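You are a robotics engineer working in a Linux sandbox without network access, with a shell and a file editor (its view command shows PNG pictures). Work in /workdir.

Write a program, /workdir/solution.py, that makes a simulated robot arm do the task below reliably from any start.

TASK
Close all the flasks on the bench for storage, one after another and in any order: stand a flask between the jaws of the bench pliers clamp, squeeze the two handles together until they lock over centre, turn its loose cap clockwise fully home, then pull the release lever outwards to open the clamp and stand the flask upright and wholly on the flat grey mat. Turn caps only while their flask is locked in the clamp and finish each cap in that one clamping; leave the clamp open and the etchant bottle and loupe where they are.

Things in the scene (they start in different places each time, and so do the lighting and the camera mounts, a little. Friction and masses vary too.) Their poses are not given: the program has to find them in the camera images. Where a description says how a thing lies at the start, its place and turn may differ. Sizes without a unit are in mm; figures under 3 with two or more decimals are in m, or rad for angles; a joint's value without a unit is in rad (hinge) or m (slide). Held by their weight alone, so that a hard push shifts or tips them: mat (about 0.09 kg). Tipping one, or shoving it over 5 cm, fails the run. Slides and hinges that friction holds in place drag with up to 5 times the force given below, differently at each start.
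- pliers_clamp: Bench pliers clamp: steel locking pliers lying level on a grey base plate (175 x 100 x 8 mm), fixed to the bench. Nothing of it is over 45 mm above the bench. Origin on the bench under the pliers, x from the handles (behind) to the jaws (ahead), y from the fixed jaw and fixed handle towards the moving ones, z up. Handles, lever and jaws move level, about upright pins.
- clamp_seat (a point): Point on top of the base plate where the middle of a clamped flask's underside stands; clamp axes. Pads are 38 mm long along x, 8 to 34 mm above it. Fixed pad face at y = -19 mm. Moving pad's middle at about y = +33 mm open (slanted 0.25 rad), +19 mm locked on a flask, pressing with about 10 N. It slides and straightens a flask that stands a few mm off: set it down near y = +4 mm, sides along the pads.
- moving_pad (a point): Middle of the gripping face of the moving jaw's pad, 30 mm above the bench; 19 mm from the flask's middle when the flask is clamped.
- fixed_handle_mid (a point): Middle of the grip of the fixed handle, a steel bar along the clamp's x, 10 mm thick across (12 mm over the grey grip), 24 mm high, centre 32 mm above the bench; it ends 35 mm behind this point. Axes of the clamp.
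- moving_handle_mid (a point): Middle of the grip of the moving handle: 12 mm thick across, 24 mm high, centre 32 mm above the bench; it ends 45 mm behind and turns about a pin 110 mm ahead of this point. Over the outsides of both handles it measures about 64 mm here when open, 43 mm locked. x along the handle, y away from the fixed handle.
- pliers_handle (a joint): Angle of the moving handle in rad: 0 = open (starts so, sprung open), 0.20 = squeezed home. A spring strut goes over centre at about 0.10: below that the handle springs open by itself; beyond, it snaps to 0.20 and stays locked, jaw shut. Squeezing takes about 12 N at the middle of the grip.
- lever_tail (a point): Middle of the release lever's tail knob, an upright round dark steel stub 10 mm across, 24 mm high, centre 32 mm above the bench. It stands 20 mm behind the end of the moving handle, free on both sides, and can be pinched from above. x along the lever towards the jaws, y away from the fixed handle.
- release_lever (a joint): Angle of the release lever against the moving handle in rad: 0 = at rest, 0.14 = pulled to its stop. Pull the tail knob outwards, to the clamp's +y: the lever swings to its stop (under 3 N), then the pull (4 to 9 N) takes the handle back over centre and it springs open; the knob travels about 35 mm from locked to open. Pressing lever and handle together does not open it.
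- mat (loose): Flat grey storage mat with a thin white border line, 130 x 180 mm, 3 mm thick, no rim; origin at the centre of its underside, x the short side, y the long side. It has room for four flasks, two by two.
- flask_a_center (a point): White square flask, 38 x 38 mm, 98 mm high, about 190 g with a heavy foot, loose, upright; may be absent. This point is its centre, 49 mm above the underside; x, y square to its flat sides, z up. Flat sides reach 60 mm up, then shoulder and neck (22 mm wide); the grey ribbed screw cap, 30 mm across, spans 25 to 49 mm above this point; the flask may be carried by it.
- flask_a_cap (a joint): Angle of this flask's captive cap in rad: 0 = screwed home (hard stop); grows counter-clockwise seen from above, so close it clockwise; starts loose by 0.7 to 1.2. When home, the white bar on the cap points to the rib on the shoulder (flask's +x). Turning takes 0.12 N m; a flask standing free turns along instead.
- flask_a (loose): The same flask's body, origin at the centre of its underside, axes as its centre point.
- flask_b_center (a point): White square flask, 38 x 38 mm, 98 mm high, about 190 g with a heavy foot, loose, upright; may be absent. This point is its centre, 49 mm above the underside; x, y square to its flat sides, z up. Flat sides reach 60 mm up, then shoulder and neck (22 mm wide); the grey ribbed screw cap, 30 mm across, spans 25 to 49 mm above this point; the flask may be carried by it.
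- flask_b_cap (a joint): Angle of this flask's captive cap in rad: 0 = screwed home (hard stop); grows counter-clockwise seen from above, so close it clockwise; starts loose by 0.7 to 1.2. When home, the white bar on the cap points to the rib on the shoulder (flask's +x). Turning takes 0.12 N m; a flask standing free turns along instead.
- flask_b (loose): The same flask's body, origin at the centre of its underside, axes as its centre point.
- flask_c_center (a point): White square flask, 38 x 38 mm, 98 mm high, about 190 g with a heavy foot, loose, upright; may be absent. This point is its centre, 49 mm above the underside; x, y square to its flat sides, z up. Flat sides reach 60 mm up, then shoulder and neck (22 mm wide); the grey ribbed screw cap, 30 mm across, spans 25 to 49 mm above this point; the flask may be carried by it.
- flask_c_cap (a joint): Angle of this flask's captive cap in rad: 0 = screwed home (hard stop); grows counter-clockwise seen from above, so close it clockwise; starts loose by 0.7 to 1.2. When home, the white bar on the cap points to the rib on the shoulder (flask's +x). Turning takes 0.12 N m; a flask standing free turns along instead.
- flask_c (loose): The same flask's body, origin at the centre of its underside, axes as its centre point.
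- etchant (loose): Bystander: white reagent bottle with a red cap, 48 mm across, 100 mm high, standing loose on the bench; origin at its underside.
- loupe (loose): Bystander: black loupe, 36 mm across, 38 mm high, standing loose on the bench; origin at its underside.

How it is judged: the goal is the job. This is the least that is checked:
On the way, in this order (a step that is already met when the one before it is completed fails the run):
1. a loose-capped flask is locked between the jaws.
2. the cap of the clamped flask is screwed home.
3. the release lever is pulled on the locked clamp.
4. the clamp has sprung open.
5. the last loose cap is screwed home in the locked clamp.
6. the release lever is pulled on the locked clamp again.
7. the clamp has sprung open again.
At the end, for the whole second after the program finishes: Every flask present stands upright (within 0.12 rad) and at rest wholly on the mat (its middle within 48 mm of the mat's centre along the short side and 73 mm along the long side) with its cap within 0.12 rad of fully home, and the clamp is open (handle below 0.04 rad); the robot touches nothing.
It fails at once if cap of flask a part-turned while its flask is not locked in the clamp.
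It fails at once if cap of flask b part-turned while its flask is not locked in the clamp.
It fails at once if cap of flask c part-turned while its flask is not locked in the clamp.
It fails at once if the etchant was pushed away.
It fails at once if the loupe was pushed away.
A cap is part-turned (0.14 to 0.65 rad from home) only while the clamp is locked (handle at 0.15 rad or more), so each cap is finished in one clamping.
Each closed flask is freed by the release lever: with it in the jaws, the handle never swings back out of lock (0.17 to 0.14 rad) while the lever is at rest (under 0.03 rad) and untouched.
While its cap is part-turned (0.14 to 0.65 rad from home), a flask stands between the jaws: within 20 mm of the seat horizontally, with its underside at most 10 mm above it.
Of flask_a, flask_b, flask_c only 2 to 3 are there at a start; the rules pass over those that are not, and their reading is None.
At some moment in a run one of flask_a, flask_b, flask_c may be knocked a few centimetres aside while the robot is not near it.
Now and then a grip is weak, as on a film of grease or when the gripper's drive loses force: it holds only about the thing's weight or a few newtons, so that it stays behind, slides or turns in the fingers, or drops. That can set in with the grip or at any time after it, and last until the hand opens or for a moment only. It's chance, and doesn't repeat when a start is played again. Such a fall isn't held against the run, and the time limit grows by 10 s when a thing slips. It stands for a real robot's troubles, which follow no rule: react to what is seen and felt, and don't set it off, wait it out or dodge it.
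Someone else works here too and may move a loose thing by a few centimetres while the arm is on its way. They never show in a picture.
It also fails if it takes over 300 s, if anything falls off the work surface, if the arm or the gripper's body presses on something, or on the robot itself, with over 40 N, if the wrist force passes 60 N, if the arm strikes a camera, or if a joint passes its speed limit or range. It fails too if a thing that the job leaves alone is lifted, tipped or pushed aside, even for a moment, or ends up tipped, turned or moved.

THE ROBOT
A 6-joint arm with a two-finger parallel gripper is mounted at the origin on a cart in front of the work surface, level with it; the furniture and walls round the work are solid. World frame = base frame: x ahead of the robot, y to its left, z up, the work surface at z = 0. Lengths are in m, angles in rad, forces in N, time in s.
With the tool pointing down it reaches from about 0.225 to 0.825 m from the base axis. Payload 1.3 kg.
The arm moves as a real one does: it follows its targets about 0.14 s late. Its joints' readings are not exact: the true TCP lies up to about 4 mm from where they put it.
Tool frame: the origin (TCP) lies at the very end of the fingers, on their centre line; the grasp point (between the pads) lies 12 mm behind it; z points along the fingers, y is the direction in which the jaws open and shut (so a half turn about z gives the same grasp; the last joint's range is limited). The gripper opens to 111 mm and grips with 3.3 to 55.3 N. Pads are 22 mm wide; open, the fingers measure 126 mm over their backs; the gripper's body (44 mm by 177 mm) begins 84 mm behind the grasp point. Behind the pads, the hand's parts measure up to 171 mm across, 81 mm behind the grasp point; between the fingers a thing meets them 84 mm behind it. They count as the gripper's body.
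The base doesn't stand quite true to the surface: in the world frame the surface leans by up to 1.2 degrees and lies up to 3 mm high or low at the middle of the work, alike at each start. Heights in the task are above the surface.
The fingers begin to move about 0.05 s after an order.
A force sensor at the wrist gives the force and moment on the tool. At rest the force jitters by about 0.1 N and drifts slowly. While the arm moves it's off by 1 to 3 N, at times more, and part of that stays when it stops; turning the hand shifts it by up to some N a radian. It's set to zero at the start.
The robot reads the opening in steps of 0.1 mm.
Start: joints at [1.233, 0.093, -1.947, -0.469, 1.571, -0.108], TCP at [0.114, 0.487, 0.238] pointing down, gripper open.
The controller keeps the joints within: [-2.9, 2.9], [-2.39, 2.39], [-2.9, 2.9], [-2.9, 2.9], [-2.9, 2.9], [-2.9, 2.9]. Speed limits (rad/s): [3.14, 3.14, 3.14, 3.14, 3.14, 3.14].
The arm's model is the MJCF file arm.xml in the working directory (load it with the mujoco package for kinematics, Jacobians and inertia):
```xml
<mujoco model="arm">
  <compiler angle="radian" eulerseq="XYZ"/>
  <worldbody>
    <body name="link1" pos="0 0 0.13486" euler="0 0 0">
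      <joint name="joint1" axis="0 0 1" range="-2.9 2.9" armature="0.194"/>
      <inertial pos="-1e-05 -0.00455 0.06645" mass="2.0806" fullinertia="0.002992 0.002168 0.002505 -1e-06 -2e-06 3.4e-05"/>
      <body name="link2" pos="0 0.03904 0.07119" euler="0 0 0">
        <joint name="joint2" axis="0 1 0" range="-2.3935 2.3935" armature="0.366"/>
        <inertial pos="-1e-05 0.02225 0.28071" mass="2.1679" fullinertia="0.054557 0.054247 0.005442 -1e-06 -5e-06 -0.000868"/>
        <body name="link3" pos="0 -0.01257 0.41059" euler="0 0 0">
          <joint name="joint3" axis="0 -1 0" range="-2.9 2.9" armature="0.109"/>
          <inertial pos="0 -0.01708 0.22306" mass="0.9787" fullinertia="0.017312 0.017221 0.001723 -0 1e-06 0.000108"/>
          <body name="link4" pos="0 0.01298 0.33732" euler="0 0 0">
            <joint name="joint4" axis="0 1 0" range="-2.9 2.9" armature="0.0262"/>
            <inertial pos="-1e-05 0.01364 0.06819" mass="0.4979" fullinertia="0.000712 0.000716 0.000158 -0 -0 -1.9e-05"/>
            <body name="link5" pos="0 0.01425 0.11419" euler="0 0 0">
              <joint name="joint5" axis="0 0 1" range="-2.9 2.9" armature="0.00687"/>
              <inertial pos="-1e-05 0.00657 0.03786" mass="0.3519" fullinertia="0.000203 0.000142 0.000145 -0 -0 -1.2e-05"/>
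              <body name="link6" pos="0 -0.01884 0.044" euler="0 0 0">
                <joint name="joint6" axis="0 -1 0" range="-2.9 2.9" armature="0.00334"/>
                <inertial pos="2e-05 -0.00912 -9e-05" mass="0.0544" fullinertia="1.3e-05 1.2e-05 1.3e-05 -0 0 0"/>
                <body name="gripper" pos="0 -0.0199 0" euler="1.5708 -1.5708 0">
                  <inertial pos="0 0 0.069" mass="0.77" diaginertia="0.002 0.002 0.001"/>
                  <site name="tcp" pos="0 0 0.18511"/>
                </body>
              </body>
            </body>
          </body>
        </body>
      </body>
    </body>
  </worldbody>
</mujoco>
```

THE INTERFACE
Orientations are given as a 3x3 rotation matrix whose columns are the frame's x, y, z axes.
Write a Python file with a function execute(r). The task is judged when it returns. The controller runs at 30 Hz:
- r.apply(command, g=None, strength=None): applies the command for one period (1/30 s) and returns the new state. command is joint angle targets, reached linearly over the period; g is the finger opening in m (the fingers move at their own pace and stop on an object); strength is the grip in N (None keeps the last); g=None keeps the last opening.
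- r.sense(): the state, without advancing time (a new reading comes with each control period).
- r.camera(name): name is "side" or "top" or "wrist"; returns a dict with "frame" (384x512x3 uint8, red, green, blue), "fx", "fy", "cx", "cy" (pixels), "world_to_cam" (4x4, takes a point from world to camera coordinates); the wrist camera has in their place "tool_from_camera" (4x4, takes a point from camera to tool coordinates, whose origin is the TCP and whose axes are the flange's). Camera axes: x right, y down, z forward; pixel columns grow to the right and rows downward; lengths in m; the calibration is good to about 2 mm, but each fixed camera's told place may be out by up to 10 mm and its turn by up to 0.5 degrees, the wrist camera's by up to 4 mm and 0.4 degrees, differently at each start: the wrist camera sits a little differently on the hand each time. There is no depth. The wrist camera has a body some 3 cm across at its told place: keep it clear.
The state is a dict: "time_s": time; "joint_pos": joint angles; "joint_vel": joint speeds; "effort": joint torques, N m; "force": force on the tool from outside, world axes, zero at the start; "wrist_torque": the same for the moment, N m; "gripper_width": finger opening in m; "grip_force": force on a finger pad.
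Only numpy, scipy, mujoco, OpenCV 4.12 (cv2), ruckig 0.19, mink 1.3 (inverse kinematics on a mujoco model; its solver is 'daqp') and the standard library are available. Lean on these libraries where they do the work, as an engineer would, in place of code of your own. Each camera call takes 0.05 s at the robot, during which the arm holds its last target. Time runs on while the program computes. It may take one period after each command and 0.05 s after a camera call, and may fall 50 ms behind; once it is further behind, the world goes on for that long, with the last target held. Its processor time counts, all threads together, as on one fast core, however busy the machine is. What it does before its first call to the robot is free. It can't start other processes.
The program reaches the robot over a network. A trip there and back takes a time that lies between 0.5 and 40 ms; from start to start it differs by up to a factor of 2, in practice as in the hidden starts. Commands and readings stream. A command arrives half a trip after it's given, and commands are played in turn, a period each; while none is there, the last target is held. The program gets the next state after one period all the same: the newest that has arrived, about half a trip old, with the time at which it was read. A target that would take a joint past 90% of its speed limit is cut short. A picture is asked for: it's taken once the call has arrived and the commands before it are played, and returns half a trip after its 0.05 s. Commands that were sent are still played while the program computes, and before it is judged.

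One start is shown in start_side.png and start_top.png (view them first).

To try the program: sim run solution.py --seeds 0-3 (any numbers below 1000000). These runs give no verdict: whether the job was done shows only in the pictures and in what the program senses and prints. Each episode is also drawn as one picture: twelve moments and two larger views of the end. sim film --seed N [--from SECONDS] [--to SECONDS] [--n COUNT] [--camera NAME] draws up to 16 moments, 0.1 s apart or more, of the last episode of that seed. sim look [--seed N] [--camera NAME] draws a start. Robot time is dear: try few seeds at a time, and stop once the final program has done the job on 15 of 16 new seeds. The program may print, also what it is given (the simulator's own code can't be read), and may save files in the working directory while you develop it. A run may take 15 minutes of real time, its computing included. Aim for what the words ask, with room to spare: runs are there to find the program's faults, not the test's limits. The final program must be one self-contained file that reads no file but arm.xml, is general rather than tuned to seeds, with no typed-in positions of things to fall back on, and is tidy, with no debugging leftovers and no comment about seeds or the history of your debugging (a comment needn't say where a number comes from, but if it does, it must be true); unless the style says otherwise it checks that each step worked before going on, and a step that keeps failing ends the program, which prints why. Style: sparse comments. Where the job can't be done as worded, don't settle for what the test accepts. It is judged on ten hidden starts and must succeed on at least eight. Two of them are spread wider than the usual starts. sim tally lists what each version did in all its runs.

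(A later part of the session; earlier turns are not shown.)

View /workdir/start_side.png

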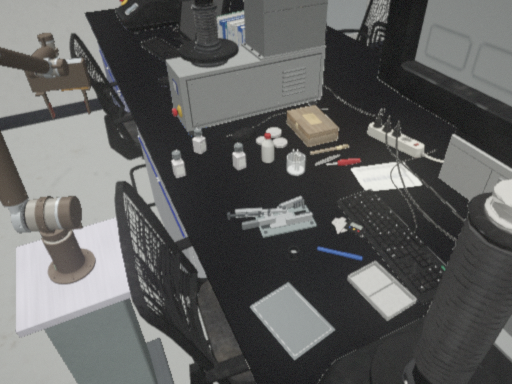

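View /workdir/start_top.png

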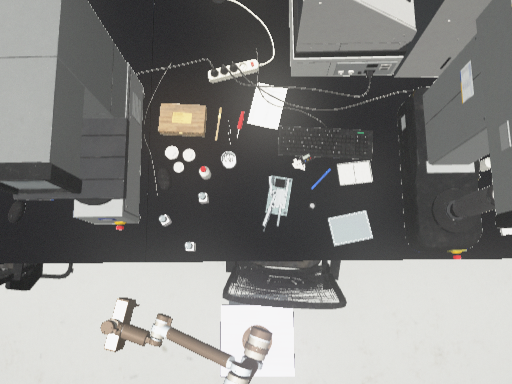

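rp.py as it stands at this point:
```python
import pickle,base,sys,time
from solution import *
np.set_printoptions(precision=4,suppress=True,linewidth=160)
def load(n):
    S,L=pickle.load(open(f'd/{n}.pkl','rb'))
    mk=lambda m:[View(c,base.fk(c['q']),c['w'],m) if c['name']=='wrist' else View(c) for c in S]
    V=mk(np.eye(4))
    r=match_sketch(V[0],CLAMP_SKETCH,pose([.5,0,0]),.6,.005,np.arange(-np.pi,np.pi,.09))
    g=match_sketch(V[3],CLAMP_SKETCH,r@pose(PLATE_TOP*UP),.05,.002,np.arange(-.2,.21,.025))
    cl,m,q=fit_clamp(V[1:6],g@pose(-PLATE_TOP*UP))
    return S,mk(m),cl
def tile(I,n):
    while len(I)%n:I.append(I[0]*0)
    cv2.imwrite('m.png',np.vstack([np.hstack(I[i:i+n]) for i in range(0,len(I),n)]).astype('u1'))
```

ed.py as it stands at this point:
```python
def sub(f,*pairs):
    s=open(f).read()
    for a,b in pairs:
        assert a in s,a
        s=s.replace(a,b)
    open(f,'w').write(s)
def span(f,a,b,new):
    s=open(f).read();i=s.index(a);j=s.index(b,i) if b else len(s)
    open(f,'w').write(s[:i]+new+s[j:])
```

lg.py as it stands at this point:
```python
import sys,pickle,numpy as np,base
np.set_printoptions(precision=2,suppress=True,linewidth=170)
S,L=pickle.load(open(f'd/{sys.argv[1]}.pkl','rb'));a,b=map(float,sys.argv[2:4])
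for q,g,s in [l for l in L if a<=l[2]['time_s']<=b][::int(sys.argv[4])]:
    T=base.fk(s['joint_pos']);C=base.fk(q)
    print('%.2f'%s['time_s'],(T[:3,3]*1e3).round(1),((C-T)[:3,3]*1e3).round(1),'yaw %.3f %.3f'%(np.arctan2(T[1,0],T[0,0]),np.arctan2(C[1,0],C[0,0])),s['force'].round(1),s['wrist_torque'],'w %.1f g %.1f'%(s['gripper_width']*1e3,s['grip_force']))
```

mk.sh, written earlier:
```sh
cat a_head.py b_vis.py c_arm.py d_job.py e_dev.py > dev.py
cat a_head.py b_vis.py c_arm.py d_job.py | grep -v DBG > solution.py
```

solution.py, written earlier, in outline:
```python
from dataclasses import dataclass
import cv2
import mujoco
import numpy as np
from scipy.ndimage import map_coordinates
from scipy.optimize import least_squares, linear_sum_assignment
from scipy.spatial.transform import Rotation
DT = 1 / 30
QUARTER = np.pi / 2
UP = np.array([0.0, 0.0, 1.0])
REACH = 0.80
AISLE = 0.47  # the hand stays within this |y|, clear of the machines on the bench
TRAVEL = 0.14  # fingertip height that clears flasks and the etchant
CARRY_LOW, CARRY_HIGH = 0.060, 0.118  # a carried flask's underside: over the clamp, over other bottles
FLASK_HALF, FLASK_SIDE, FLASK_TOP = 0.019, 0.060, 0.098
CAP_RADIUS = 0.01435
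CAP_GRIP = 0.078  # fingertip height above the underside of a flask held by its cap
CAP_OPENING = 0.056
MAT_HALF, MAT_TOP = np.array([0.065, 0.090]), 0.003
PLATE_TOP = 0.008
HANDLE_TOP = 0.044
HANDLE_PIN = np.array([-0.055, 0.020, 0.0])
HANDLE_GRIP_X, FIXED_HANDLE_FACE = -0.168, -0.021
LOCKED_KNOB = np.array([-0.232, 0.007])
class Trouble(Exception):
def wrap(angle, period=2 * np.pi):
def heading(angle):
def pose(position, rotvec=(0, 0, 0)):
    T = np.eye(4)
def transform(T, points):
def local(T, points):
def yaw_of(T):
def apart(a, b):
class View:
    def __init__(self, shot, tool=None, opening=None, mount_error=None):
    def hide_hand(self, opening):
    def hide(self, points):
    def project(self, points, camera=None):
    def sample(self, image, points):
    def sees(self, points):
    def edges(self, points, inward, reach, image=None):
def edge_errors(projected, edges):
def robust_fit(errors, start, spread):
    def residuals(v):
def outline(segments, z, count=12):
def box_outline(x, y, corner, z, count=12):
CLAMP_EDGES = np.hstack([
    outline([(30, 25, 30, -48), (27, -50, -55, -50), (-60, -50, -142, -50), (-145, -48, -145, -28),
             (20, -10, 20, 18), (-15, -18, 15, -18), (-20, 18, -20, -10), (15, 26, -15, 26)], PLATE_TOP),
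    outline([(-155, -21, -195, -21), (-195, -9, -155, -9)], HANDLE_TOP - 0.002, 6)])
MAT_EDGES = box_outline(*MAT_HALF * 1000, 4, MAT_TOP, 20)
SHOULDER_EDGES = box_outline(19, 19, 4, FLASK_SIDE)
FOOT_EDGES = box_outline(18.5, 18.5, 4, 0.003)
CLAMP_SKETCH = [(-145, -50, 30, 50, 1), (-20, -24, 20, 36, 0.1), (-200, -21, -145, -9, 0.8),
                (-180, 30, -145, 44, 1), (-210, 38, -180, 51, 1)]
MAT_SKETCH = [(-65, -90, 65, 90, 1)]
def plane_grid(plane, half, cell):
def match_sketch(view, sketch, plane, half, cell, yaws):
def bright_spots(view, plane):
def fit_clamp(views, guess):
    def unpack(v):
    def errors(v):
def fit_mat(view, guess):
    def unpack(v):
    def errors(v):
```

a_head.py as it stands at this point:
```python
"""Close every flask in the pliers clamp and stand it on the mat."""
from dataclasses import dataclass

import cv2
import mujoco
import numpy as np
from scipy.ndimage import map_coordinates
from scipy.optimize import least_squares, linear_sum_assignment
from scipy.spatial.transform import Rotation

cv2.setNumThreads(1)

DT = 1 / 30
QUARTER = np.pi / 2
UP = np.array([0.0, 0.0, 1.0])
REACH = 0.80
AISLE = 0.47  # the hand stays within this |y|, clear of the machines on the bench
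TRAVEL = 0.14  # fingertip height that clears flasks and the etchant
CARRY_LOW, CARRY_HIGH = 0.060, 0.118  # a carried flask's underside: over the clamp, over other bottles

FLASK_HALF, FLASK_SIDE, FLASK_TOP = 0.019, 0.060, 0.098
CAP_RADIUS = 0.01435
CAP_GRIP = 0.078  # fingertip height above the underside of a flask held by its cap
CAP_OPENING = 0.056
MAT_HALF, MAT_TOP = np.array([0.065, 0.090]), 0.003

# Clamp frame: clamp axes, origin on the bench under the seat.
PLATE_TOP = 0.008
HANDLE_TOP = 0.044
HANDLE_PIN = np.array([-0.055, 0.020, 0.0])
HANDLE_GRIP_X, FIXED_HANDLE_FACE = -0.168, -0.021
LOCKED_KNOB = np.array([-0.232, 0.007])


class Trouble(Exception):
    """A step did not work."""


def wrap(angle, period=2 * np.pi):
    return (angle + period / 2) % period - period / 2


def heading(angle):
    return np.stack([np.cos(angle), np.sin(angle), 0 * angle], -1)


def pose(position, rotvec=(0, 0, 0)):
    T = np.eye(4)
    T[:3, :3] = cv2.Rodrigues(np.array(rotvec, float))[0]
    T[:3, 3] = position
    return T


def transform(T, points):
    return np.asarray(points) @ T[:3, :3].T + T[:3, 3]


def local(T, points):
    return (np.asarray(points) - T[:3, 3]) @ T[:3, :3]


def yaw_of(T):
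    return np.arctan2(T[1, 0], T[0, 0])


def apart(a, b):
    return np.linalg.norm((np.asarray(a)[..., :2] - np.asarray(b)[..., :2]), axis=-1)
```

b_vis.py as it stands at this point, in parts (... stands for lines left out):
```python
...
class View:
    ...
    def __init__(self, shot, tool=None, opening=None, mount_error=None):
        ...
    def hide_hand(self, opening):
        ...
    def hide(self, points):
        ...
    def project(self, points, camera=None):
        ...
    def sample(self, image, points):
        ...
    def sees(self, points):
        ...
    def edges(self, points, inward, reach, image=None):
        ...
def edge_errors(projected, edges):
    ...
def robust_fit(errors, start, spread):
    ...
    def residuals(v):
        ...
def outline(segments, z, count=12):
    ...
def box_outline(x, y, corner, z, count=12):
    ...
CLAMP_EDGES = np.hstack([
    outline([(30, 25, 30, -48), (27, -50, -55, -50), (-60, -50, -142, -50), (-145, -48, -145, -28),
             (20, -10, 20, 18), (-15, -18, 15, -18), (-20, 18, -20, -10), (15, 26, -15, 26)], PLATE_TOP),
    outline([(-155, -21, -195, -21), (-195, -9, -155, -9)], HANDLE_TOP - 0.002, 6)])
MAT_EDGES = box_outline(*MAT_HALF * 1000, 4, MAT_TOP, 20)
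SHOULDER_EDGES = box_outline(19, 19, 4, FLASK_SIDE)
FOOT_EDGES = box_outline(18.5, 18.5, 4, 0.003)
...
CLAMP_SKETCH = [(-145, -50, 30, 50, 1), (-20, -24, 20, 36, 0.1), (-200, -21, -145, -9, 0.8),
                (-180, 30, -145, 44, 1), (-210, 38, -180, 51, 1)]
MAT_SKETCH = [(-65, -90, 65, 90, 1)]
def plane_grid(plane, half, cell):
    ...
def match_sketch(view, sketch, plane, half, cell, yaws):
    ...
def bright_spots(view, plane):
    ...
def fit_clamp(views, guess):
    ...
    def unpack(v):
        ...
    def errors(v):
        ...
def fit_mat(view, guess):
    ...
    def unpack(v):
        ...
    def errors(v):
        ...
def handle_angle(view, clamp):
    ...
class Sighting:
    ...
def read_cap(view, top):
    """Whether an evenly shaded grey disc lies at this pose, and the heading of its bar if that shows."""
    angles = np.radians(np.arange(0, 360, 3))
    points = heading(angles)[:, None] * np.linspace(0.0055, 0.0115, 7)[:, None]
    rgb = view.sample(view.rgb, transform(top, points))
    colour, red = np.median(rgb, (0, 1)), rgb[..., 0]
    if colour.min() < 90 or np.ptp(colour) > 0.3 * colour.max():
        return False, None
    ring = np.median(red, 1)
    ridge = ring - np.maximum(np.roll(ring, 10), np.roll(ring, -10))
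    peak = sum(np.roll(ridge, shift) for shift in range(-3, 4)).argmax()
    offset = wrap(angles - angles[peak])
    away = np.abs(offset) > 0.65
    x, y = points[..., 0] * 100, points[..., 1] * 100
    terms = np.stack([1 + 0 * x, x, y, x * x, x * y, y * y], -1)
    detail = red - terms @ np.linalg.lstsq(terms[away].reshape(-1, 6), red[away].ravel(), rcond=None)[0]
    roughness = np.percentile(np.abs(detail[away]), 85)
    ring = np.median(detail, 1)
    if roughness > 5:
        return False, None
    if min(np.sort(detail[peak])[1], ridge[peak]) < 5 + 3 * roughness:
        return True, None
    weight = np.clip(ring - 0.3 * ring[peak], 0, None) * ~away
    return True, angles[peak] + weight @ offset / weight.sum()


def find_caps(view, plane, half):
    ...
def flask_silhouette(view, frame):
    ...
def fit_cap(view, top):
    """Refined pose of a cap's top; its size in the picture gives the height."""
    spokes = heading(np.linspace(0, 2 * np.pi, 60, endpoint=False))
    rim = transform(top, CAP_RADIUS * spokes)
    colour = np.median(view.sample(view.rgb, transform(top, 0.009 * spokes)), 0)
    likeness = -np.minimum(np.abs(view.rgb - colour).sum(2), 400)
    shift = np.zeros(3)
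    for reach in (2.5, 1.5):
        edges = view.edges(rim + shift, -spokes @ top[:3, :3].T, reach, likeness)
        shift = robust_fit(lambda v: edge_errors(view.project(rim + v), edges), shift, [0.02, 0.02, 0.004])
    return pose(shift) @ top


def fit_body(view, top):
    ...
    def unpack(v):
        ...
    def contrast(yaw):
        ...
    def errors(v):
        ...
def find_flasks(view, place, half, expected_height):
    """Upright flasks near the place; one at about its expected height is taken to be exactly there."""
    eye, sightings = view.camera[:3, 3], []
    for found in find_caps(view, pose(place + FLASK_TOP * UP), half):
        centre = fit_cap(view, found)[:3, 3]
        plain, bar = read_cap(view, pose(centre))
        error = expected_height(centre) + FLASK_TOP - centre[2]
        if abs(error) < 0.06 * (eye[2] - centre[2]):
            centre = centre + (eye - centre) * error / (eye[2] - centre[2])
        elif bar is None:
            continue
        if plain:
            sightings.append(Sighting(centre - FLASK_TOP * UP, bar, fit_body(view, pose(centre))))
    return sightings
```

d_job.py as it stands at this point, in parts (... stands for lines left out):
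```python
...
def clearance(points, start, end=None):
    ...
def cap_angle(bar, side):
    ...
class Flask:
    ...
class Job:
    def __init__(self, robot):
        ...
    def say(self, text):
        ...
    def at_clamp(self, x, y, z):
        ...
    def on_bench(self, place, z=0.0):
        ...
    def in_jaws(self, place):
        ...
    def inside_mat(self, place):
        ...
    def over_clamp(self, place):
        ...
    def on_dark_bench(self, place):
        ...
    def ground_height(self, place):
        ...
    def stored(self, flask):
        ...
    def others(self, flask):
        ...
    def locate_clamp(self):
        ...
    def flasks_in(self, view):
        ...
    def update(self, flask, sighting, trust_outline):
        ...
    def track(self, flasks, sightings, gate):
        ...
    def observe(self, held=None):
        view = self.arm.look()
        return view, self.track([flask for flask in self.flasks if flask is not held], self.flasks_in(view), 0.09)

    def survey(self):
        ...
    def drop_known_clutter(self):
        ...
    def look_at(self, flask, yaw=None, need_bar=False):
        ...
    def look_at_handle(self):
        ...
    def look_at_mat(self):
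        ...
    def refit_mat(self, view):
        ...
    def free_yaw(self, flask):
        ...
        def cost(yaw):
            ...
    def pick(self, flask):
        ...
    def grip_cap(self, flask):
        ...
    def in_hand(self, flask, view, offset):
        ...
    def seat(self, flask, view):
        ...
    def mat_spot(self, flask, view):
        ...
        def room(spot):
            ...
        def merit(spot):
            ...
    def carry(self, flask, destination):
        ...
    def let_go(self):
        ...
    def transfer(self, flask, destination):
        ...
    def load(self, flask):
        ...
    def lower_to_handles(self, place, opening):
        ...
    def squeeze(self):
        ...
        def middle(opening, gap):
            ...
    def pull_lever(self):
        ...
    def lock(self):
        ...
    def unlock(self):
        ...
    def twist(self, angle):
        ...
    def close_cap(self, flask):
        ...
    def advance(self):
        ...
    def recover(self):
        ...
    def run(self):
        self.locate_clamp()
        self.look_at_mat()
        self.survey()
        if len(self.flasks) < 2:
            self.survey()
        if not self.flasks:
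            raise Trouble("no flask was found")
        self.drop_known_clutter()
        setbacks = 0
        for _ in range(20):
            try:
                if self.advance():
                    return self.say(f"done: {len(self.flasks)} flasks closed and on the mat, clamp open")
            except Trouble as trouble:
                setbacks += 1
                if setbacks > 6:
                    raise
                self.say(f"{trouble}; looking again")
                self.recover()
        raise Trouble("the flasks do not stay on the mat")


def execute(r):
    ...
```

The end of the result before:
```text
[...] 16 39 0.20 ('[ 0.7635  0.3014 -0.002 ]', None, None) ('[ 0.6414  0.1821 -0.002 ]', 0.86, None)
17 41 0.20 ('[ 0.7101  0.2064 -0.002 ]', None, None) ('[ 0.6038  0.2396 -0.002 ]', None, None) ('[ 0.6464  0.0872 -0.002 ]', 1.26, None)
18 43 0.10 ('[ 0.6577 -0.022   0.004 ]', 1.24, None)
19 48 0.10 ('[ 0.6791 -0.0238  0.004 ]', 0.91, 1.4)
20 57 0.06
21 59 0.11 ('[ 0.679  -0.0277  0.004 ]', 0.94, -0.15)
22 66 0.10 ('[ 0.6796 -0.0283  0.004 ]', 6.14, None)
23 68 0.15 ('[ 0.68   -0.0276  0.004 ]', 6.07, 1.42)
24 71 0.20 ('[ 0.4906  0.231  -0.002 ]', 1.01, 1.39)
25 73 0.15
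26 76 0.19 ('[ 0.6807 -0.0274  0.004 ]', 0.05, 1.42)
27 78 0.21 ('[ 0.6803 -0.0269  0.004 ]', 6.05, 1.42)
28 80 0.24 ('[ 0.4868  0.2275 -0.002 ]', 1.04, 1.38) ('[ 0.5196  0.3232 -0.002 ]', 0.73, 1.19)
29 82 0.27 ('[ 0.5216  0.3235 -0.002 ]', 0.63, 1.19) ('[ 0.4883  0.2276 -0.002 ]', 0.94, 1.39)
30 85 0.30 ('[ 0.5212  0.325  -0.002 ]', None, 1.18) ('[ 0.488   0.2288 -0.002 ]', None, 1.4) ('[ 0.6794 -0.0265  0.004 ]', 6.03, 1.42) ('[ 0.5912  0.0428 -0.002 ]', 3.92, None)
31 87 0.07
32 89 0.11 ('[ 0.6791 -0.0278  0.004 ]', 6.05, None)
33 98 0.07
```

```bash
cd /workdir; cat > t6.py <<'E'
from rp import *
import solution
S,V,cl=load('s2');rows=[]
orf=solution.robust_fit;last=[0]
def rf(e,s,sp):
    x=orf(e,s,sp);last[0]=e(x);return x
solution.robust_fit=rf
for k,v in enumerate(V[:45]):
    if v.tool is None:continue
    e=v.camera[:3,3]
    for c in find_caps(v,pose([*e[:2],.097]),.9*(e[2]-.098)):
        p=fit_cap(v,c)[:3,3];q=(abs(last[0])<.5).sum()/60
        d=(p-e)/(e[2]-p[2])
        b=[read_cap(v,pose(p+[0,0,h]))[1] for h in (0,.001,.0015,.002)]
        rows.append((round(p[0],2),round(p[1],2),k,p[2].round(4),round(q,2),str(d[:2].round(2)),str([x and round(float(wrap(x)),2) for x in b])))
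for r in sorted(rows):print(*r)
E
python t6.py
```

```text
0.49 0.23 7 0.0978 0.95 [0.15 0.73] [1.01, 0.99, 0.96, 0.94]
0.49 0.23 11 0.1006 0.88 [-0.54 -0.11] [1.04, 1.0, 0.98, 0.96]
0.49 0.23 12 0.0986 0.77 [ 0.14 -0.11] [0.94, 0.96, 0.97, 0.98]
0.49 0.23 13 0.0985 0.98 [-0.24  0.31] [1.05, None, None, None]
0.49 0.23 24 0.0984 0.95 [0.15 0.73] [1.01, 0.98, 0.97, 0.96]
0.49 0.23 28 0.1007 0.88 [-0.54 -0.11] [1.04, 1.0, 0.98, 0.96]
0.49 0.23 29 0.0985 0.78 [ 0.14 -0.11] [0.94, 0.96, 0.97, 0.99]
0.49 0.23 30 0.0982 0.93 [-0.24  0.31] [None, None, None, None]
0.49 0.23 34 0.0985 0.93 [0.15 0.73] [1.03, 1.0, 0.98, 0.95]
0.49 0.23 38 0.1008 0.88 [-0.54 -0.11] [1.04, 1.0, 0.97, 0.96]
0.49 0.23 39 0.0985 0.78 [ 0.14 -0.11] [0.94, 0.96, 0.97, 0.98]
0.49 0.23 40 0.0984 0.98 [-0.24  0.31] [None, None, None, None]
0.52 0.23 7 0.097 0.27 [0.24 0.72] [None, None, None, None]
0.52 0.32 28 0.0986 0.82 [-0.44  0.18] [0.73, 0.67, 0.64, 0.61]
0.52 0.32 29 0.0966 0.93 [0.24 0.18] [0.63, 0.62, 0.62, 0.63]
0.52 0.32 30 0.0982 0.93 [-0.14  0.59] [None, None, None, None]
0.52 0.32 38 0.0988 0.85 [-0.44  0.18] [0.73, 0.67, 0.64, 0.61]
0.52 0.32 39 0.0965 0.9 [0.24 0.18] [0.63, 0.62, 0.62, 0.63]
0.52 0.32 40 0.0982 0.93 [-0.14  0.59] [None, None, None, None]
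0.54 0.3 11 0.0993 0.92 [-0.38  0.1 ] [0.7, 0.67, 0.65, 0.64]
0.54 0.3 12 0.0965 0.85 [0.3 0.1] [0.62, 0.64, 0.64, 0.65]
0.54 0.3 13 0.0977 1.0 [-0.08  0.52] [None, None, None, None]
0.59 0.04 30 0.0952 0.18 [ 0.06 -0.24] [-2.37, -2.39, -2.4, -2.42]
0.6 0.24 17 0.0955 0.28 [-0.67  0.71] [None, None, None, None]
0.64 0.18 16 0.0973 0.17 [-0.45  0.12] [0.87, 0.82, 0.8, 0.78]
0.65 0.09 17 0.0973 0.17 [-0.46 -0.05] [1.25, 1.21, 1.19, 1.17]
0.65 0.18 5 0.0962 0.98 [0.15 0.7 ] [0.64, 0.57, 0.53, 0.5]
0.65 0.18 10 0.0951 0.97 [-0.15  0.59] [0.68, 0.61, 0.57, 0.54]
0.65 0.18 13 0.0953 0.9 [0.23 0.18] [0.51, 0.5, 0.5, 0.5]
0.65 0.19 11 0.0985 0.7 [-0.07 -0.23] [0.5, 0.52, 0.53, 0.54]
0.66 -0.02 18 0.0973 0.15 [-0.46 -0.05] [1.25, 1.21, 1.18, 1.16]
0.66 -0.02 43 0.0979 0.2 [-0.46  0.11] [-0.04, -0.06, -0.06, -0.06]
0.66 -0.01 44 0.0978 0.15 [-0.35  0.31] [-0.67, -0.68, -0.68, -0.68]
0.66 0.17 14 0.0967 0.78 [-0.26  0.02] [0.53, 0.51, 0.5, 0.49]
0.66 0.17 15 0.0973 0.73 [-0.34  0.07] [0.55, 0.52, 0.51, 0.49]
0.68 -0.03 21 0.101 0.68 [-0.35 -0.06] [0.94, 0.92, 0.89, 0.88]
0.68 -0.03 22 0.0981 0.63 [-0.18  0.3 ] [-0.14, -0.17, -0.18, -0.2]
0.68 -0.03 23 0.0967 0.6 [-0.03  0.13] [-0.21, -0.22, -0.23, -0.23]
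0.68 -0.03 27 0.0939 0.35 [-0.06 -0.03] [-0.23, -0.23, -0.23, -0.22]
0.68 -0.03 30 0.1006 0.87 [ 0.33 -0.45] [-0.25, -0.2, -0.18, -0.17]
0.68 -0.03 32 0.1005 0.62 [-0.36 -0.05] [-0.24, -0.23, -0.22, -0.22]
0.68 -0.03 37 0.0949 0.45 [-0.05 -0.03] [-0.3, -0.3, -0.3, -0.29]
0.68 -0.03 40 0.1001 0.85 [ 0.33 -0.45] [-0.23, -0.2, -0.18, -0.16]
0.68 -0.03 42 0.1011 0.65 [-0.36  0.07] [-0.19, -0.19, -0.19, -0.2]
0.68 -0.02 19 0.1012 0.72 [-0.35 -0.05] [0.91, 0.88, 0.86, 0.85]
0.68 -0.02 26 0.0978 0.98 [0.04 0.81] [0.05, -0.05, -0.09, -0.14]
0.68 -0.02 36 0.0964 0.85 [0.04 0.81] [0.04, -0.06, -0.11, -0.16]
0.71 0.2 17 0.1045 0.35 [-0.15  0.54] [None, None, None, None]
0.76 0.3 14 0.0996 0.23 [0.21 0.67] [None, None, None, None]
0.76 0.3 15 0.1003 0.23 [0.15 0.7 ] [None, None, None, None]
0.76 0.3 16 0.0987 0.18 [0.15 0.71] [None, None, None, None]
0.8 0.27 15 0.0983 0.18 [0.32 0.55] [None, None, None, None]
```

```bash
cd /workdir; python - <<'E'
from ed import *
sub('a_head.py',("CAP_RADIUS = 0.01435\n","CAP_RADIUS, BAR_RISE = 0.01435, 0.0018\n"))
sub('b_vis.py',("transform(top, points))\n    colour, red","transform(top, points + BAR_RISE * UP))\n    colour, red"),
('''Refined pose of a cap's top; its size in the picture gives the height.''','''Centre of a cap's top, its height taken from its size, and the share of its rim that was seen.'''),
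("    return pose(shift) @ top\n","    return top[:3, 3] + shift, np.sum(np.abs(edge_errors(view.project(rim + shift), edges)) < 0.5) / len(rim)\n"),
("centre = fit_cap(view, found)[:3, 3]","centre, rim_seen = fit_cap(view, found)"),
("        if plain:\n","        if plain and rim_seen > (0.45 if bar is None else 0.26):\n"))
sub('d_job.py',('''        return view, self.track([flask for flask in self.flasks if flask is not held], self.flasks_in(view), 0.09)''',
'''        sightings = self.flasks_in(view)
        if held and self.arm.holds_cap:
            held_cap = view.project(view.tool[:3, 3] + (FLASK_TOP - CAP_GRIP) * UP)
            sightings = [seen for seen in sightings if apart(view.project(seen.position + FLASK_TOP * UP), held_cap) > 35]
        return view, self.track([flask for flask in self.flasks if flask is not held], sightings, 0.09)'''),
("setbacks > 6","setbacks > 2"))
E
sh mk.sh; time sim run dev.py --seeds 1-4
```

```text
seed 1: ran (147.07 s, 0.34 s of it while the program computed)
  peaks (forces smoothed over 0.04 s; joint_speed as a share of its limit): {'wrist_N': 7.34, 'joint_speed': 0.65}; upsets: ['flask_c knocked at 44.2 s']
  printed:
     12.6 s: DBG clamp [ 0.6791 -0.0304 -0.003 ] -0.007 [ 0.003 -0.003  1.   ] [ 0.0011 -0.0022 -0.0003] 0.96
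     15.5 s: DBG mat [ 0.4405 -0.3818 -0.0004] []
     30.3 s: DBG survey [([0.629, 0.282, -0.001], 0.71, 2), ([0.536, 0.228, -0.001], 1.21, 4)] of 6
     32.0 s: DBG pick [ 0.5343  0.2268 -0.001 ] 1.16 yaw 0.00
     42.9 s: DBG placed off [ 0.0001 -0.0002  0.078 ] turn -0.013 dz -0.0024 from 0.057
     45.0 s: DBG seated 0.0022 0.0030 0.0080 -0.018
     50.6 s: DBG squeezed 0.041509 [-0.0004 -0.0001]
     53.6 s: DBG handle 0.197
     55.6 s: DBG clamped [ 0.0026 -0.0021  0.008 ] 1.166
     60.9 s: DBG twist 1.166 1.280 drag 0.43 [-2.1   0.22  3.14 -0.17  0.38  0.77]
     63.4 s: DBG clamped [ 0.0031 -0.0022  0.008 ] -0.038
     71.3 s: DBG handle -0.008
     73.7 s: DBG pick [ 0.6826 -0.0329  0.005 ] -0.04 yaw 0.00
     84.3 s: DBG placed off [ 0.    -0.     0.078] turn 0.005 dz -0.0006 from 0.057
     91.7 s: DBG pick [ 0.5994  0.3238 -0.001 ] 0.80 yaw 0.00
     95.0 s: DBG in hand [Sighting(position=array([0.5991213 , 0.32390699, 0.05636395]), bar=None, side=None)]
    102.9 s: DBG placed off [-0.     -0.0001  0.078 ] turn -0.004 dz -0.0017 from 0.057
    104.7 s: DBG seated 0.0020 0.0032 0.0080 -0.001
    110.2 s: DBG squeezed 0.041509 [-0.0001 -0.    ]
    113.2 s: DBG handle 0.197
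    115.2 s: DBG clamped [ 0.0025 -0.0021  0.008 ] 0.817
    119.8 s: DBG twist 0.817 0.900 drag 0.19 [-1.63  0.2   0.38 -0.05  0.17  0.6 ]
    121.9 s: DBG clamped [ 0.0024 -0.0022  0.008 ] -0.011
    129.8 s: DBG handle -0.008
    132.2 s: DBG pick [ 0.6825 -0.0329  0.005 ] -0.01 yaw 0.00
    142.3 s: DBG placed off [ 0.0001 -0.0001  0.078 ] turn 0.006 dz 0.0007 from 0.057
    145.5 s: DBG mat [ 0.4405 -0.3818 -0.0004] [0.0458, 0.0413]
    145.5 s: done: 2 flasks closed and on the mat, clamp open
    rec 79096
seed 2: ran (205.67 s, 1.02 s of it while the program computed)
  peaks (forces smoothed over 0.04 s; joint_speed as a share of its limit): {'wrist_N': 7.94, 'joint_speed': 0.62}; upsets: ['flask_a was moved 19 mm at 32.2 s', 'flask_c knocked at 58.8 s']
  printed:
     12.8 s: DBG clamp [ 0.6772 -0.0268 -0.004 ] -0.150 [ 0.002 -0.002  1.   ] [-0.0019 -0.0034 -0.0004] 0.96
     15.8 s: DBG mat [ 0.5404 -0.2298 -0.0023] []
     30.9 s: DBG survey [([0.488, 0.228, -0.002], 1.16, 4), ([0.646, 0.185, -0.002], 1.09, 3), ([0.542, 0.298, -0.002], 1.02, 3)] of 10
     34.0 s: DBG pick [ 0.6629  0.174  -0.002 ] 1.04 yaw 0.00
     44.9 s: DBG placed off [ 0.0001 -0.0002  0.078 ] turn -0.022 dz 0.0006 from 0.056
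     46.8 s: DBG seated 0.0015 0.0034 0.0080 -0.037
     52.4 s: DBG squeezed 0.041509 [-0.0007 -0.    ]
     55.3 s: DBG handle 0.197
     57.3 s: DBG clamped [ 0.0022 -0.0007  0.008 ] 1.049
     62.4 s: DBG twist 1.049 1.167 drag 0.37 [-2.01 -0.78  3.94 -0.32  0.58  0.71]
     64.8 s: DBG clamped [ 0.0027 -0.0011  0.008 ] -0.056
     73.3 s: DBG handle -0.003
     75.5 s: DBG pick [ 0.6806 -0.0281  0.004 ] -0.06 yaw 0.00
     85.2 s: DBG placed off [ 0.     -0.0006  0.078 ] turn -0.004 dz -0.0002 from 0.056
     90.0 s: DBG pick [ 0.487   0.2271 -0.002 ] 1.14 yaw 0.00
    101.3 s: DBG placed off [ 0.0004 -0.0008  0.078 ] turn -0.001 dz -0.0033 from 0.056
    103.4 s: DBG seated 0.0034 0.0037 0.0080 -0.021
    109.0 s: DBG squeezed 0.041509 [-0.0007 -0.0001]
    111.8 s: DBG handle 0.195
    113.8 s: DBG clamped [ 0.0039 -0.0008  0.008 ] 1.125
    119.0 s: DBG twist 1.125 1.253 drag 0.43 [-2.04 -1.04  4.46 -0.33  0.64  0.76]
    121.4 s: DBG clamped [ 0.0047 -0.0013  0.008 ] -0.036
    130.0 s: DBG handle -0.003
    132.2 s: DBG pick [ 0.6822 -0.0285  0.004 ] -0.04 yaw 0.00
    141.9 s: DBG placed off [ 0.     -0.0005  0.078 ] turn -0.009 dz 0.0007 from 0.056
    146.8 s: DBG pick [ 0.5193  0.3217 -0.002 ] 1.02 yaw 0.00
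    150.2 s: DBG in hand [Sighting(position=array([0.5191181 , 0.32217221, 0.05545965]), bar=None, side=None)]
    158.2 s: DBG placed off [ 0.0001 -0.0006  0.078 ] turn -0.009 dz -0.0031 from 0.056
    160.2 s: DBG seated 0.0032 0.0037 0.0080 -0.040
    165.7 s: DBG squeezed 0.041509 [-0.0009 -0.0003]
    168.6 s: DBG handle 0.197
    170.5 s: DBG clamped [ 0.004  -0.0008  0.008 ] 1.001
    175.4 s: DBG twist 1.001 1.113 drag 0.27 [-1.84 -0.51  3.68 -0.28  0.54  0.63]
    177.8 s: DBG clamped [ 0.0045 -0.0011  0.008 ] -0.051
    186.4 s: DBG handle -0.003
    188.6 s: DBG pick [ 0.6823 -0.0283  0.004 ] -0.05 yaw 0.00
    200.1 s: DBG placed off [ 0.0001 -0.0006  0.078 ] turn -0.025 dz -0.0006 from 0.114
    203.9 s: DBG mat [ 0.5404 -0.2298 -0.0023] [0.0446, 0.0422, 0.0296]
    203.9 s: done: 3 flasks closed and on the mat, clamp open
    rec 64049
seed 3: ran (206.27 s, 0.78 s of it while the program computed)
  peaks (forces smoothed over 0.04 s; joint_speed as a share of its limit): {'wrist_N': 8.09, 'joint_speed': 0.64}; upsets: ['flask_a was moved 25 mm at 2.1 s', 'flask_c knocked at 47.7 s']
  printed:
     13.4 s: DBG clamp [ 0.6907 -0.0711 -0.002 ] 0.044 [ 0.003 -0.002  1.   ] [-0.0018 -0.0008 -0.0002] 0.93
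     16.4 s: DBG mat [ 0.4558 -0.25    0.0021] []
     31.5 s: DBG survey [([0.581, 0.338, 0.0], 0.94, 2), ([0.527, 0.142, 0.0], 1.05, 2), ([0.484, 0.277, 0.0], 0.82, 2)] of 6
     33.3 s: DBG pick [0.5266 0.1404 0.    ] 1.06 yaw 0.00
     44.5 s: DBG placed off [ 0.0005 -0.0002  0.078 ] turn 0.035 dz -0.0025 from 0.058
     46.5 s: DBG seated 0.0034 0.0030 0.0080 0.114
     52.0 s: DBG squeezed 0.041509 [ 0.0001 -0.0001]
     54.8 s: DBG handle 0.197
     56.9 s: DBG clamped [-0.0015 -0.0013  0.008 ] 1.023
     62.1 s: DBG twist 1.023 1.173 drag 0.41 [-1.78 -1.06  2.37 -0.24  0.42  0.76]
     64.5 s: DBG clamped [-0.0008 -0.0026  0.008 ] 0.070
     72.6 s: DBG handle -0.003
     74.5 s: DBG pick [ 0.6916 -0.073   0.006 ] 0.07 yaw 0.00
     85.1 s: DBG placed off [ 0.0012 -0.0003  0.078 ] turn 0.019 dz -0.0007 from 0.058
     90.2 s: DBG pick [0.4835 0.2745 0.    ] 0.86 yaw 0.00
     93.5 s: DBG in hand [Sighting(position=array([0.48262601, 0.27487482, 0.05755995]), bar=None, side=np.float64(0.2662821339469748))]
    102.2 s: DBG placed off [-0.0001 -0.0008  0.078 ] turn -0.037 dz -0.0042 from 0.058
    104.2 s: DBG seated 0.0032 0.0030 0.0080 -0.037
    109.8 s: DBG squeezed 0.041509 [ 0.0003 -0.0002]
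    112.5 s: DBG handle 0.197
    114.6 s: DBG clamped [ 0.0041 -0.0015  0.008 ] 0.890
    118.9 s: DBG twist 0.890 0.913 drag 0.26 [ 0.23 -0.68  2.74 -0.2   0.19  0.59]
    121.3 s: DBG clamped [ 0.0043 -0.0023  0.008 ] 0.028
    129.4 s: DBG handle -0.003
    131.3 s: DBG pick [ 0.696  -0.0729  0.006 ] 0.03 yaw 0.00
    142.2 s: DBG placed off [ 0.0009 -0.0001  0.078 ] turn -0.007 dz 0.0007 from 0.058
    147.4 s: DBG pick [0.5812 0.3369 0.    ] 0.94 yaw 0.00
    150.7 s: DBG in hand [Sighting(position=array([0.5809904 , 0.33710773, 0.05738977]), bar=None, side=np.float64(0.8700862037754371))]
    159.1 s: DBG placed off [-0.0004 -0.0002  0.078 ] turn -0.009 dz -0.0024 from 0.058
    161.1 s: DBG seated 0.0023 0.0025 0.0080 0.029
    166.6 s: DBG squeezed 0.041509 [ 0. -0.]
    169.5 s: DBG handle 0.200
    171.5 s: DBG clamped [ 0.0036 -0.0014  0.008 ] 1.086
    176.1 s: DBG twist 1.086 1.100 drag 0.49 [-0.99 -0.45  2.66 -0.15  0.28  0.86]
    178.5 s: DBG clamped [ 0.0042 -0.0024  0.008 ] 0.041
    186.6 s: DBG handle -0.000
    188.5 s: DBG pick [ 0.6961 -0.0729  0.006 ] 0.04 yaw 0.00
    199.3 s: DBG placed off [ 0.0009 -0.      0.078 ] turn -0.010 dz -0.0007 from 0.058
    203.1 s: DBG mat [ 0.4559 -0.2501  0.0022] [0.0423, 0.0451]
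    204.6 s: done: 3 flasks closed and on the mat, clamp open
    rec 92527
seed 4: ran (205.67 s, 0.68 s of it while the program computed)
  peaks (forces smoothed over 0.04 s; joint_speed as a share of its limit): {'wrist_N': 11.0, 'joint_speed': 0.61}
  printed:
     12.6 s: DBG clamp [ 0.7089  0.0456 -0.0055] -0.140 [ 0.003 -0.002  1.   ] [-0.0014  0.0002 -0.0002] 0.97
     15.8 s: DBG mat [ 0.5767 -0.4253 -0.0061] []
     31.2 s: DBG survey [([0.437, 0.195, -0.004], 0.96, 3), ([0.524, 0.258, -0.004], 1.17, 3), ([0.665, 0.156, -0.004], 0.73, 3)] of 9
     33.2 s: DBG pick [ 0.6651  0.153  -0.0035] 0.74 yaw 0.00
     41.7 s: DBG placed off [0.0002 0.0001 0.078 ] turn 0.034 dz 0.0005 from 0.054
     43.6 s: DBG seated 0.0023 0.0041 0.0080 0.102
     49.1 s: DBG squeezed 0.041509 [-0.0003 -0.    ]
     52.6 s: DBG handle 0.195
     54.6 s: DBG clamped [ 0.0023 -0.0017  0.008 ] 0.801
     59.0 s: DBG twist 0.801 0.867 drag 0.45 [-1.09 -0.62  1.75 -0.3   0.36  0.79]
     61.1 s: DBG clamped [ 0.0015 -0.0024  0.008 ] 0.017
     69.6 s: DBG handle -0.008
     71.7 s: DBG pick [0.7118 0.0431 0.0025] 0.02 yaw 0.00
     82.7 s: DBG placed off [0.0007 0.0001 0.078 ] turn 0.003 dz 0.0005 from 0.054
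     88.8 s: DBG pick [ 0.5223  0.2556 -0.0035] 1.16 yaw 0.00
    100.5 s: DBG placed off [-0.0005 -0.0002  0.078 ] turn -0.058 dz -0.0030 from 0.055
    102.5 s: DBG seated 0.0030 0.0041 0.0080 0.006
    108.0 s: DBG squeezed 0.041509 [-0.0003  0.    ]
    111.5 s: DBG handle 0.195
    113.4 s: DBG clamped [ 0.0036 -0.0017  0.008 ] 1.246
    118.4 s: DBG twist 1.246 1.293 drag 0.54 [-1.09 -1.36  4.13 -0.47  0.59  0.84]
    120.8 s: DBG clamped [ 0.0046 -0.003   0.008 ] 0.042
    129.3 s: DBG handle -0.008
    131.4 s: DBG pick [0.7144 0.0427 0.0025] 0.04 yaw 0.00
    141.8 s: DBG placed off [0.0007 0.0001 0.078 ] turn 0.006 dz 0.0007 from 0.054
    147.6 s: DBG pick [ 0.4357  0.1939 -0.0035] 0.89 yaw 0.00
    159.6 s: DBG placed off [-0.0005 -0.0005  0.078 ] turn -0.062 dz -0.0044 from 0.054
    161.6 s: DBG seated 0.0037 0.0038 0.0080 0.004
    167.2 s: DBG squeezed 0.041509 [-0.0007  0.    ]
    170.6 s: DBG handle 0.195
    172.6 s: DBG clamped [ 0.0055 -0.0017  0.008 ] 1.014
    177.1 s: DBG twist 1.014 1.020 drag 0.23 [-1.24 -0.61  2.44 -0.4   0.46  0.63]
    179.5 s: DBG clamped [ 0.0055 -0.0028  0.008 ] 0.028
    188.0 s: DBG handle -0.008
    190.1 s: DBG pick [0.715  0.0426 0.0025] 0.03 yaw 0.00
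    200.4 s: DBG placed off [0.0007 0.0001 0.078 ] turn -0.008 dz 0.0022 from 0.054
    203.9 s: DBG mat [ 0.5767 -0.4252 -0.0065] [0.0375, 0.041, 0.0421]
    203.9 s: done: 3 flasks closed and on the mat, clamp open
    rec 6985
seed 1 drawn, picture: /workdir/pics/film_11_1.png
seed 2 drawn, picture: /workdir/pics/film_11_2.png
seed 3 drawn, picture: /workdir/pics/film_11_3.png
seed 4 drawn, picture: /workdir/pics/film_11_4.png
4 run

real	6m35.852s
user	0m0.060s
sys	0m0.013s
```

View /workdir/pics/film_11_3.png

```bash
cd /workdir; cat > t7.py <<'E'
from rp import *
I=[]
for n,ts in (('92527',(46.5,56.9,64.5,74.5,178.5)),('6985',(43.6,54.6,120.8,131.4,179.5))):
  S,V,cl=load(n)
  for t in ts:
    k=np.argmin([abs(s['t']-t) for s in S]);I.append(V[k].sample(V[k].rgb,plane_grid(cl@pose([0,0,.107]),.035,.0002))[::-1,:,::-1])
for n,t in (('92527',203.1),('6985',203.9),('64049',203.9),('79096',145.5)):
  S,L=pickle.load(open(f'd/{n}.pkl','rb'));k=np.argmin([abs(s['t']-t) for s in S]);I.append(S[k]['frame'][:350,80:430,::-1])
tile(I,5)
E
python t7.py; python lg.py 92527 59.3 62.6 4
```

View /workdir/m.png

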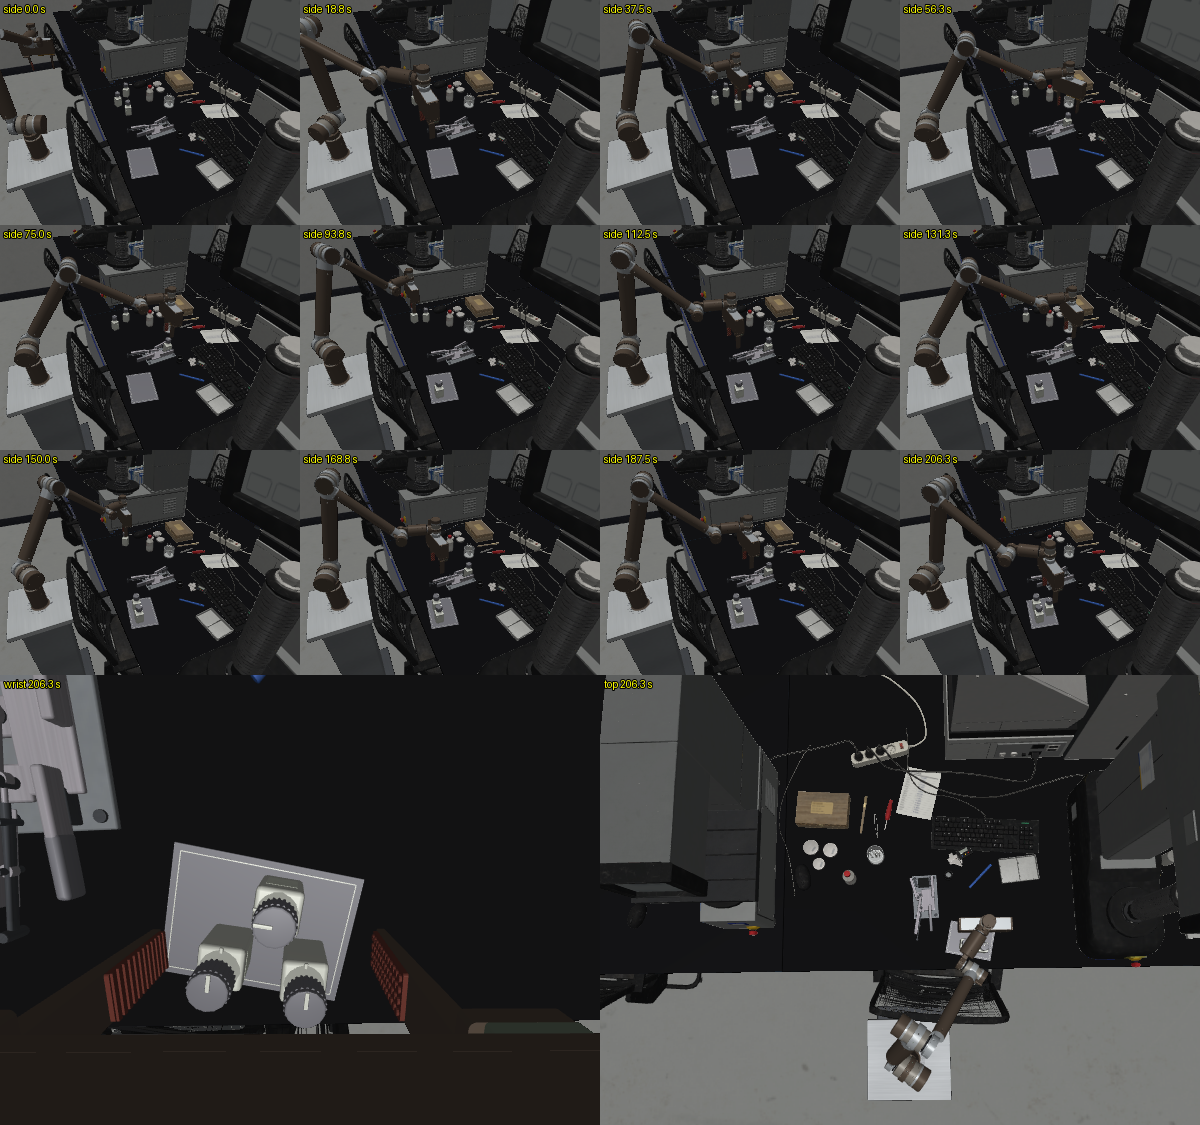

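```text
59.32 [689.4 -72.9  84.2] [-0.1  0.5 -0.2] yaw 0.526 0.424 [ 0.5 -1.  -0.5] [-0.02  0.02  0.4 ] w 29.1 g 55.0
59.45 [689.3 -72.9  84.2] [-0.   0.5 -0.2] yaw 0.458 0.344 [-0.4 -1.2  0.3] [0.   0.09 0.4 ] w 29.1 g 55.0
59.58 [689.3 -73.   84.2] [-0.   0.5 -0.2] yaw 0.381 0.264 [-0.4 -0.5  0. ] [-0.01  0.05  0.4 ] w 29.1 g 55.0
59.72 [689.3 -73.   84.2] [-0.   0.6 -0.2] yaw 0.301 0.184 [-0.3  0.3  0.4] [-0.01  0.02  0.41] w 29.1 g 55.0
59.85 [689.3 -73.1  84.2] [-0.   0.7 -0.2] yaw 0.221 0.104 [-0.  -1.1 -0.2] [-0.02  0.01  0.41] w 29.1 g 55.0
59.98 [689.3 -73.2  84.2] [-0.   0.7 -0.2] yaw 0.141 0.024 [ 0.7 -0.7 -0.3] [-0.   -0.02  0.41] w 29.1 g 55.0
60.12 [689.3 -73.2  84.2] [-0.   0.8 -0.2] yaw 0.061 -0.056 [ 0.7 -0.4 -0.6] [-0.02 -0.02  0.4 ] w 29.1 g 55.0
60.25 [689.3 -73.3  84.2] [-0.   0.9 -0.2] yaw -0.019 -0.136 [-0.  -0.  -0.9] [-0.02 -0.01  0.42] w 29.1 g 55.0
60.38 [689.3 -73.4  84.2] [ 0.   0.9 -0.2] yaw -0.099 -0.216 [ 0.3 -0.6 -0.3] [-0.02 -0.01  0.41] w 29.1 g 55.0
60.52 [689.3 -73.4  84.2] [ 0.   1.  -0.2] yaw -0.179 -0.296 [ 0.3 -0.5  0.3] [-0.02  0.01  0.41] w 29.1 g 55.0
60.65 [689.2 -73.5  84.2] [ 0.1  1.1 -0.2] yaw -0.259 -0.376 [-0.  -0.5 -0.5] [-0.02  0.06  0.41] w 29.1 g 55.0
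60.78 [689.2 -73.6  84.2] [ 0.1  1.2 -0.2] yaw -0.337 -0.416 [ 0.5 -0.3 -0.2] [-0.02  0.08  0.4 ] w 29.1 g 55.0
60.92 [689.2 -73.6  84.2] [ 0.1  1.2 -0.2] yaw -0.388 -0.443 [ 0.2 -0.9  0.2] [-0.01  0.11  0.4 ] w 29.1 g 55.0
61.05 [689.2 -73.7  84.2] [ 0.1  1.2 -0.2] yaw -0.426 -0.469 [ 0.2 -0.5  0.5] [0.01 0.12 0.41] w 29.1 g 55.0
61.18 [689.2 -73.7  84.2] [ 0.1  1.3 -0.2] yaw -0.457 -0.496 [-0.5 -0.7  0.5] [-0.    0.14  0.4 ] w 29.1 g 54.9
61.32 [689.1 -73.7  84.2] [ 0.1  1.3 -0.2] yaw -0.486 -0.523 [-0.3 -1.4  0.7] [-0.11  0.2   0.42] w 29.1 g 54.9
61.45 [689.1 -73.7  84.2] [ 0.1  1.3 -0.2] yaw -0.514 -0.549 [-0.2 -1.6  1. ] [-0.2   0.28  0.4 ] w 29.1 g 54.9
61.58 [689.1 -73.7  84.2] [ 0.1  1.3 -0.2] yaw -0.542 -0.576 [-0.8 -1.2  1.6] [-0.21  0.38  0.42] w 29.1 g 54.9
61.72 [689.2 -73.6  84.2] [ 0.   1.2 -0.2] yaw -0.568 -0.603 [-1.2 -1.5  1.4] [-0.26  0.38  0.5 ] w 29.1 g 54.9
61.85 [689.2 -73.3  84.3] [-0.   0.8 -0.2] yaw -0.593 -0.629 [-1.  -0.9  1.8] [-0.24  0.36  0.61] w 29.1 g 54.9
61.98 [689.2 -73.   84.3] [-0.1  0.4 -0.3] yaw -0.618 -0.636 [-0.8 -1.3  1.6] [-0.25  0.35  0.72] w 29.1 g 54.9
62.12 [689.2 -72.8  84.3] [-0.1  0.3 -0.3] yaw -0.630 -0.636 [-1.4 -1.7  2.1] [-0.28  0.39  0.79] w 29.1 g 54.9
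62.25 [689.2 -72.7  84.3] [-0.1  0.2 -0.3] yaw -0.633 -0.618 [-1.1 -1.8  2.1] [-0.29  0.42  0.79] w 29.1 g 54.9
62.38 [689.2 -72.8  84.3] [-0.1  0.3 -0.3] yaw -0.627 -0.606 [-1.6 -1.5  2.5] [-0.27  0.43  0.54] w 29.1 g 54.9
62.52 [689.2 -73.   84.3] [-0.1  0.5 -0.3] yaw -0.617 -0.606 [-0.9 -0.7  1.9] [-0.23  0.26  0.32] w 29.0 g 54.9
Traceback (most recent call last):
  File "/workdir/t7.py", line 9, in <module>
    tile(I,5)
    ~~~~^^^^^
  File "/workdir/rp.py", line 14, in tile
    cv2.imwrite('m.png',np.vstack([np.hstack(I[i:i+n]) for i in range(0,len(I),n)]).astype('u1'))
                                   ~~~~~~~~~^^^^^^^^^^
ValueError: all the input array dimensions except for the concatenation axis must match exactly, but along dimension 0, the array at index 0 has size 350 and the array at index 4 has size 351
```

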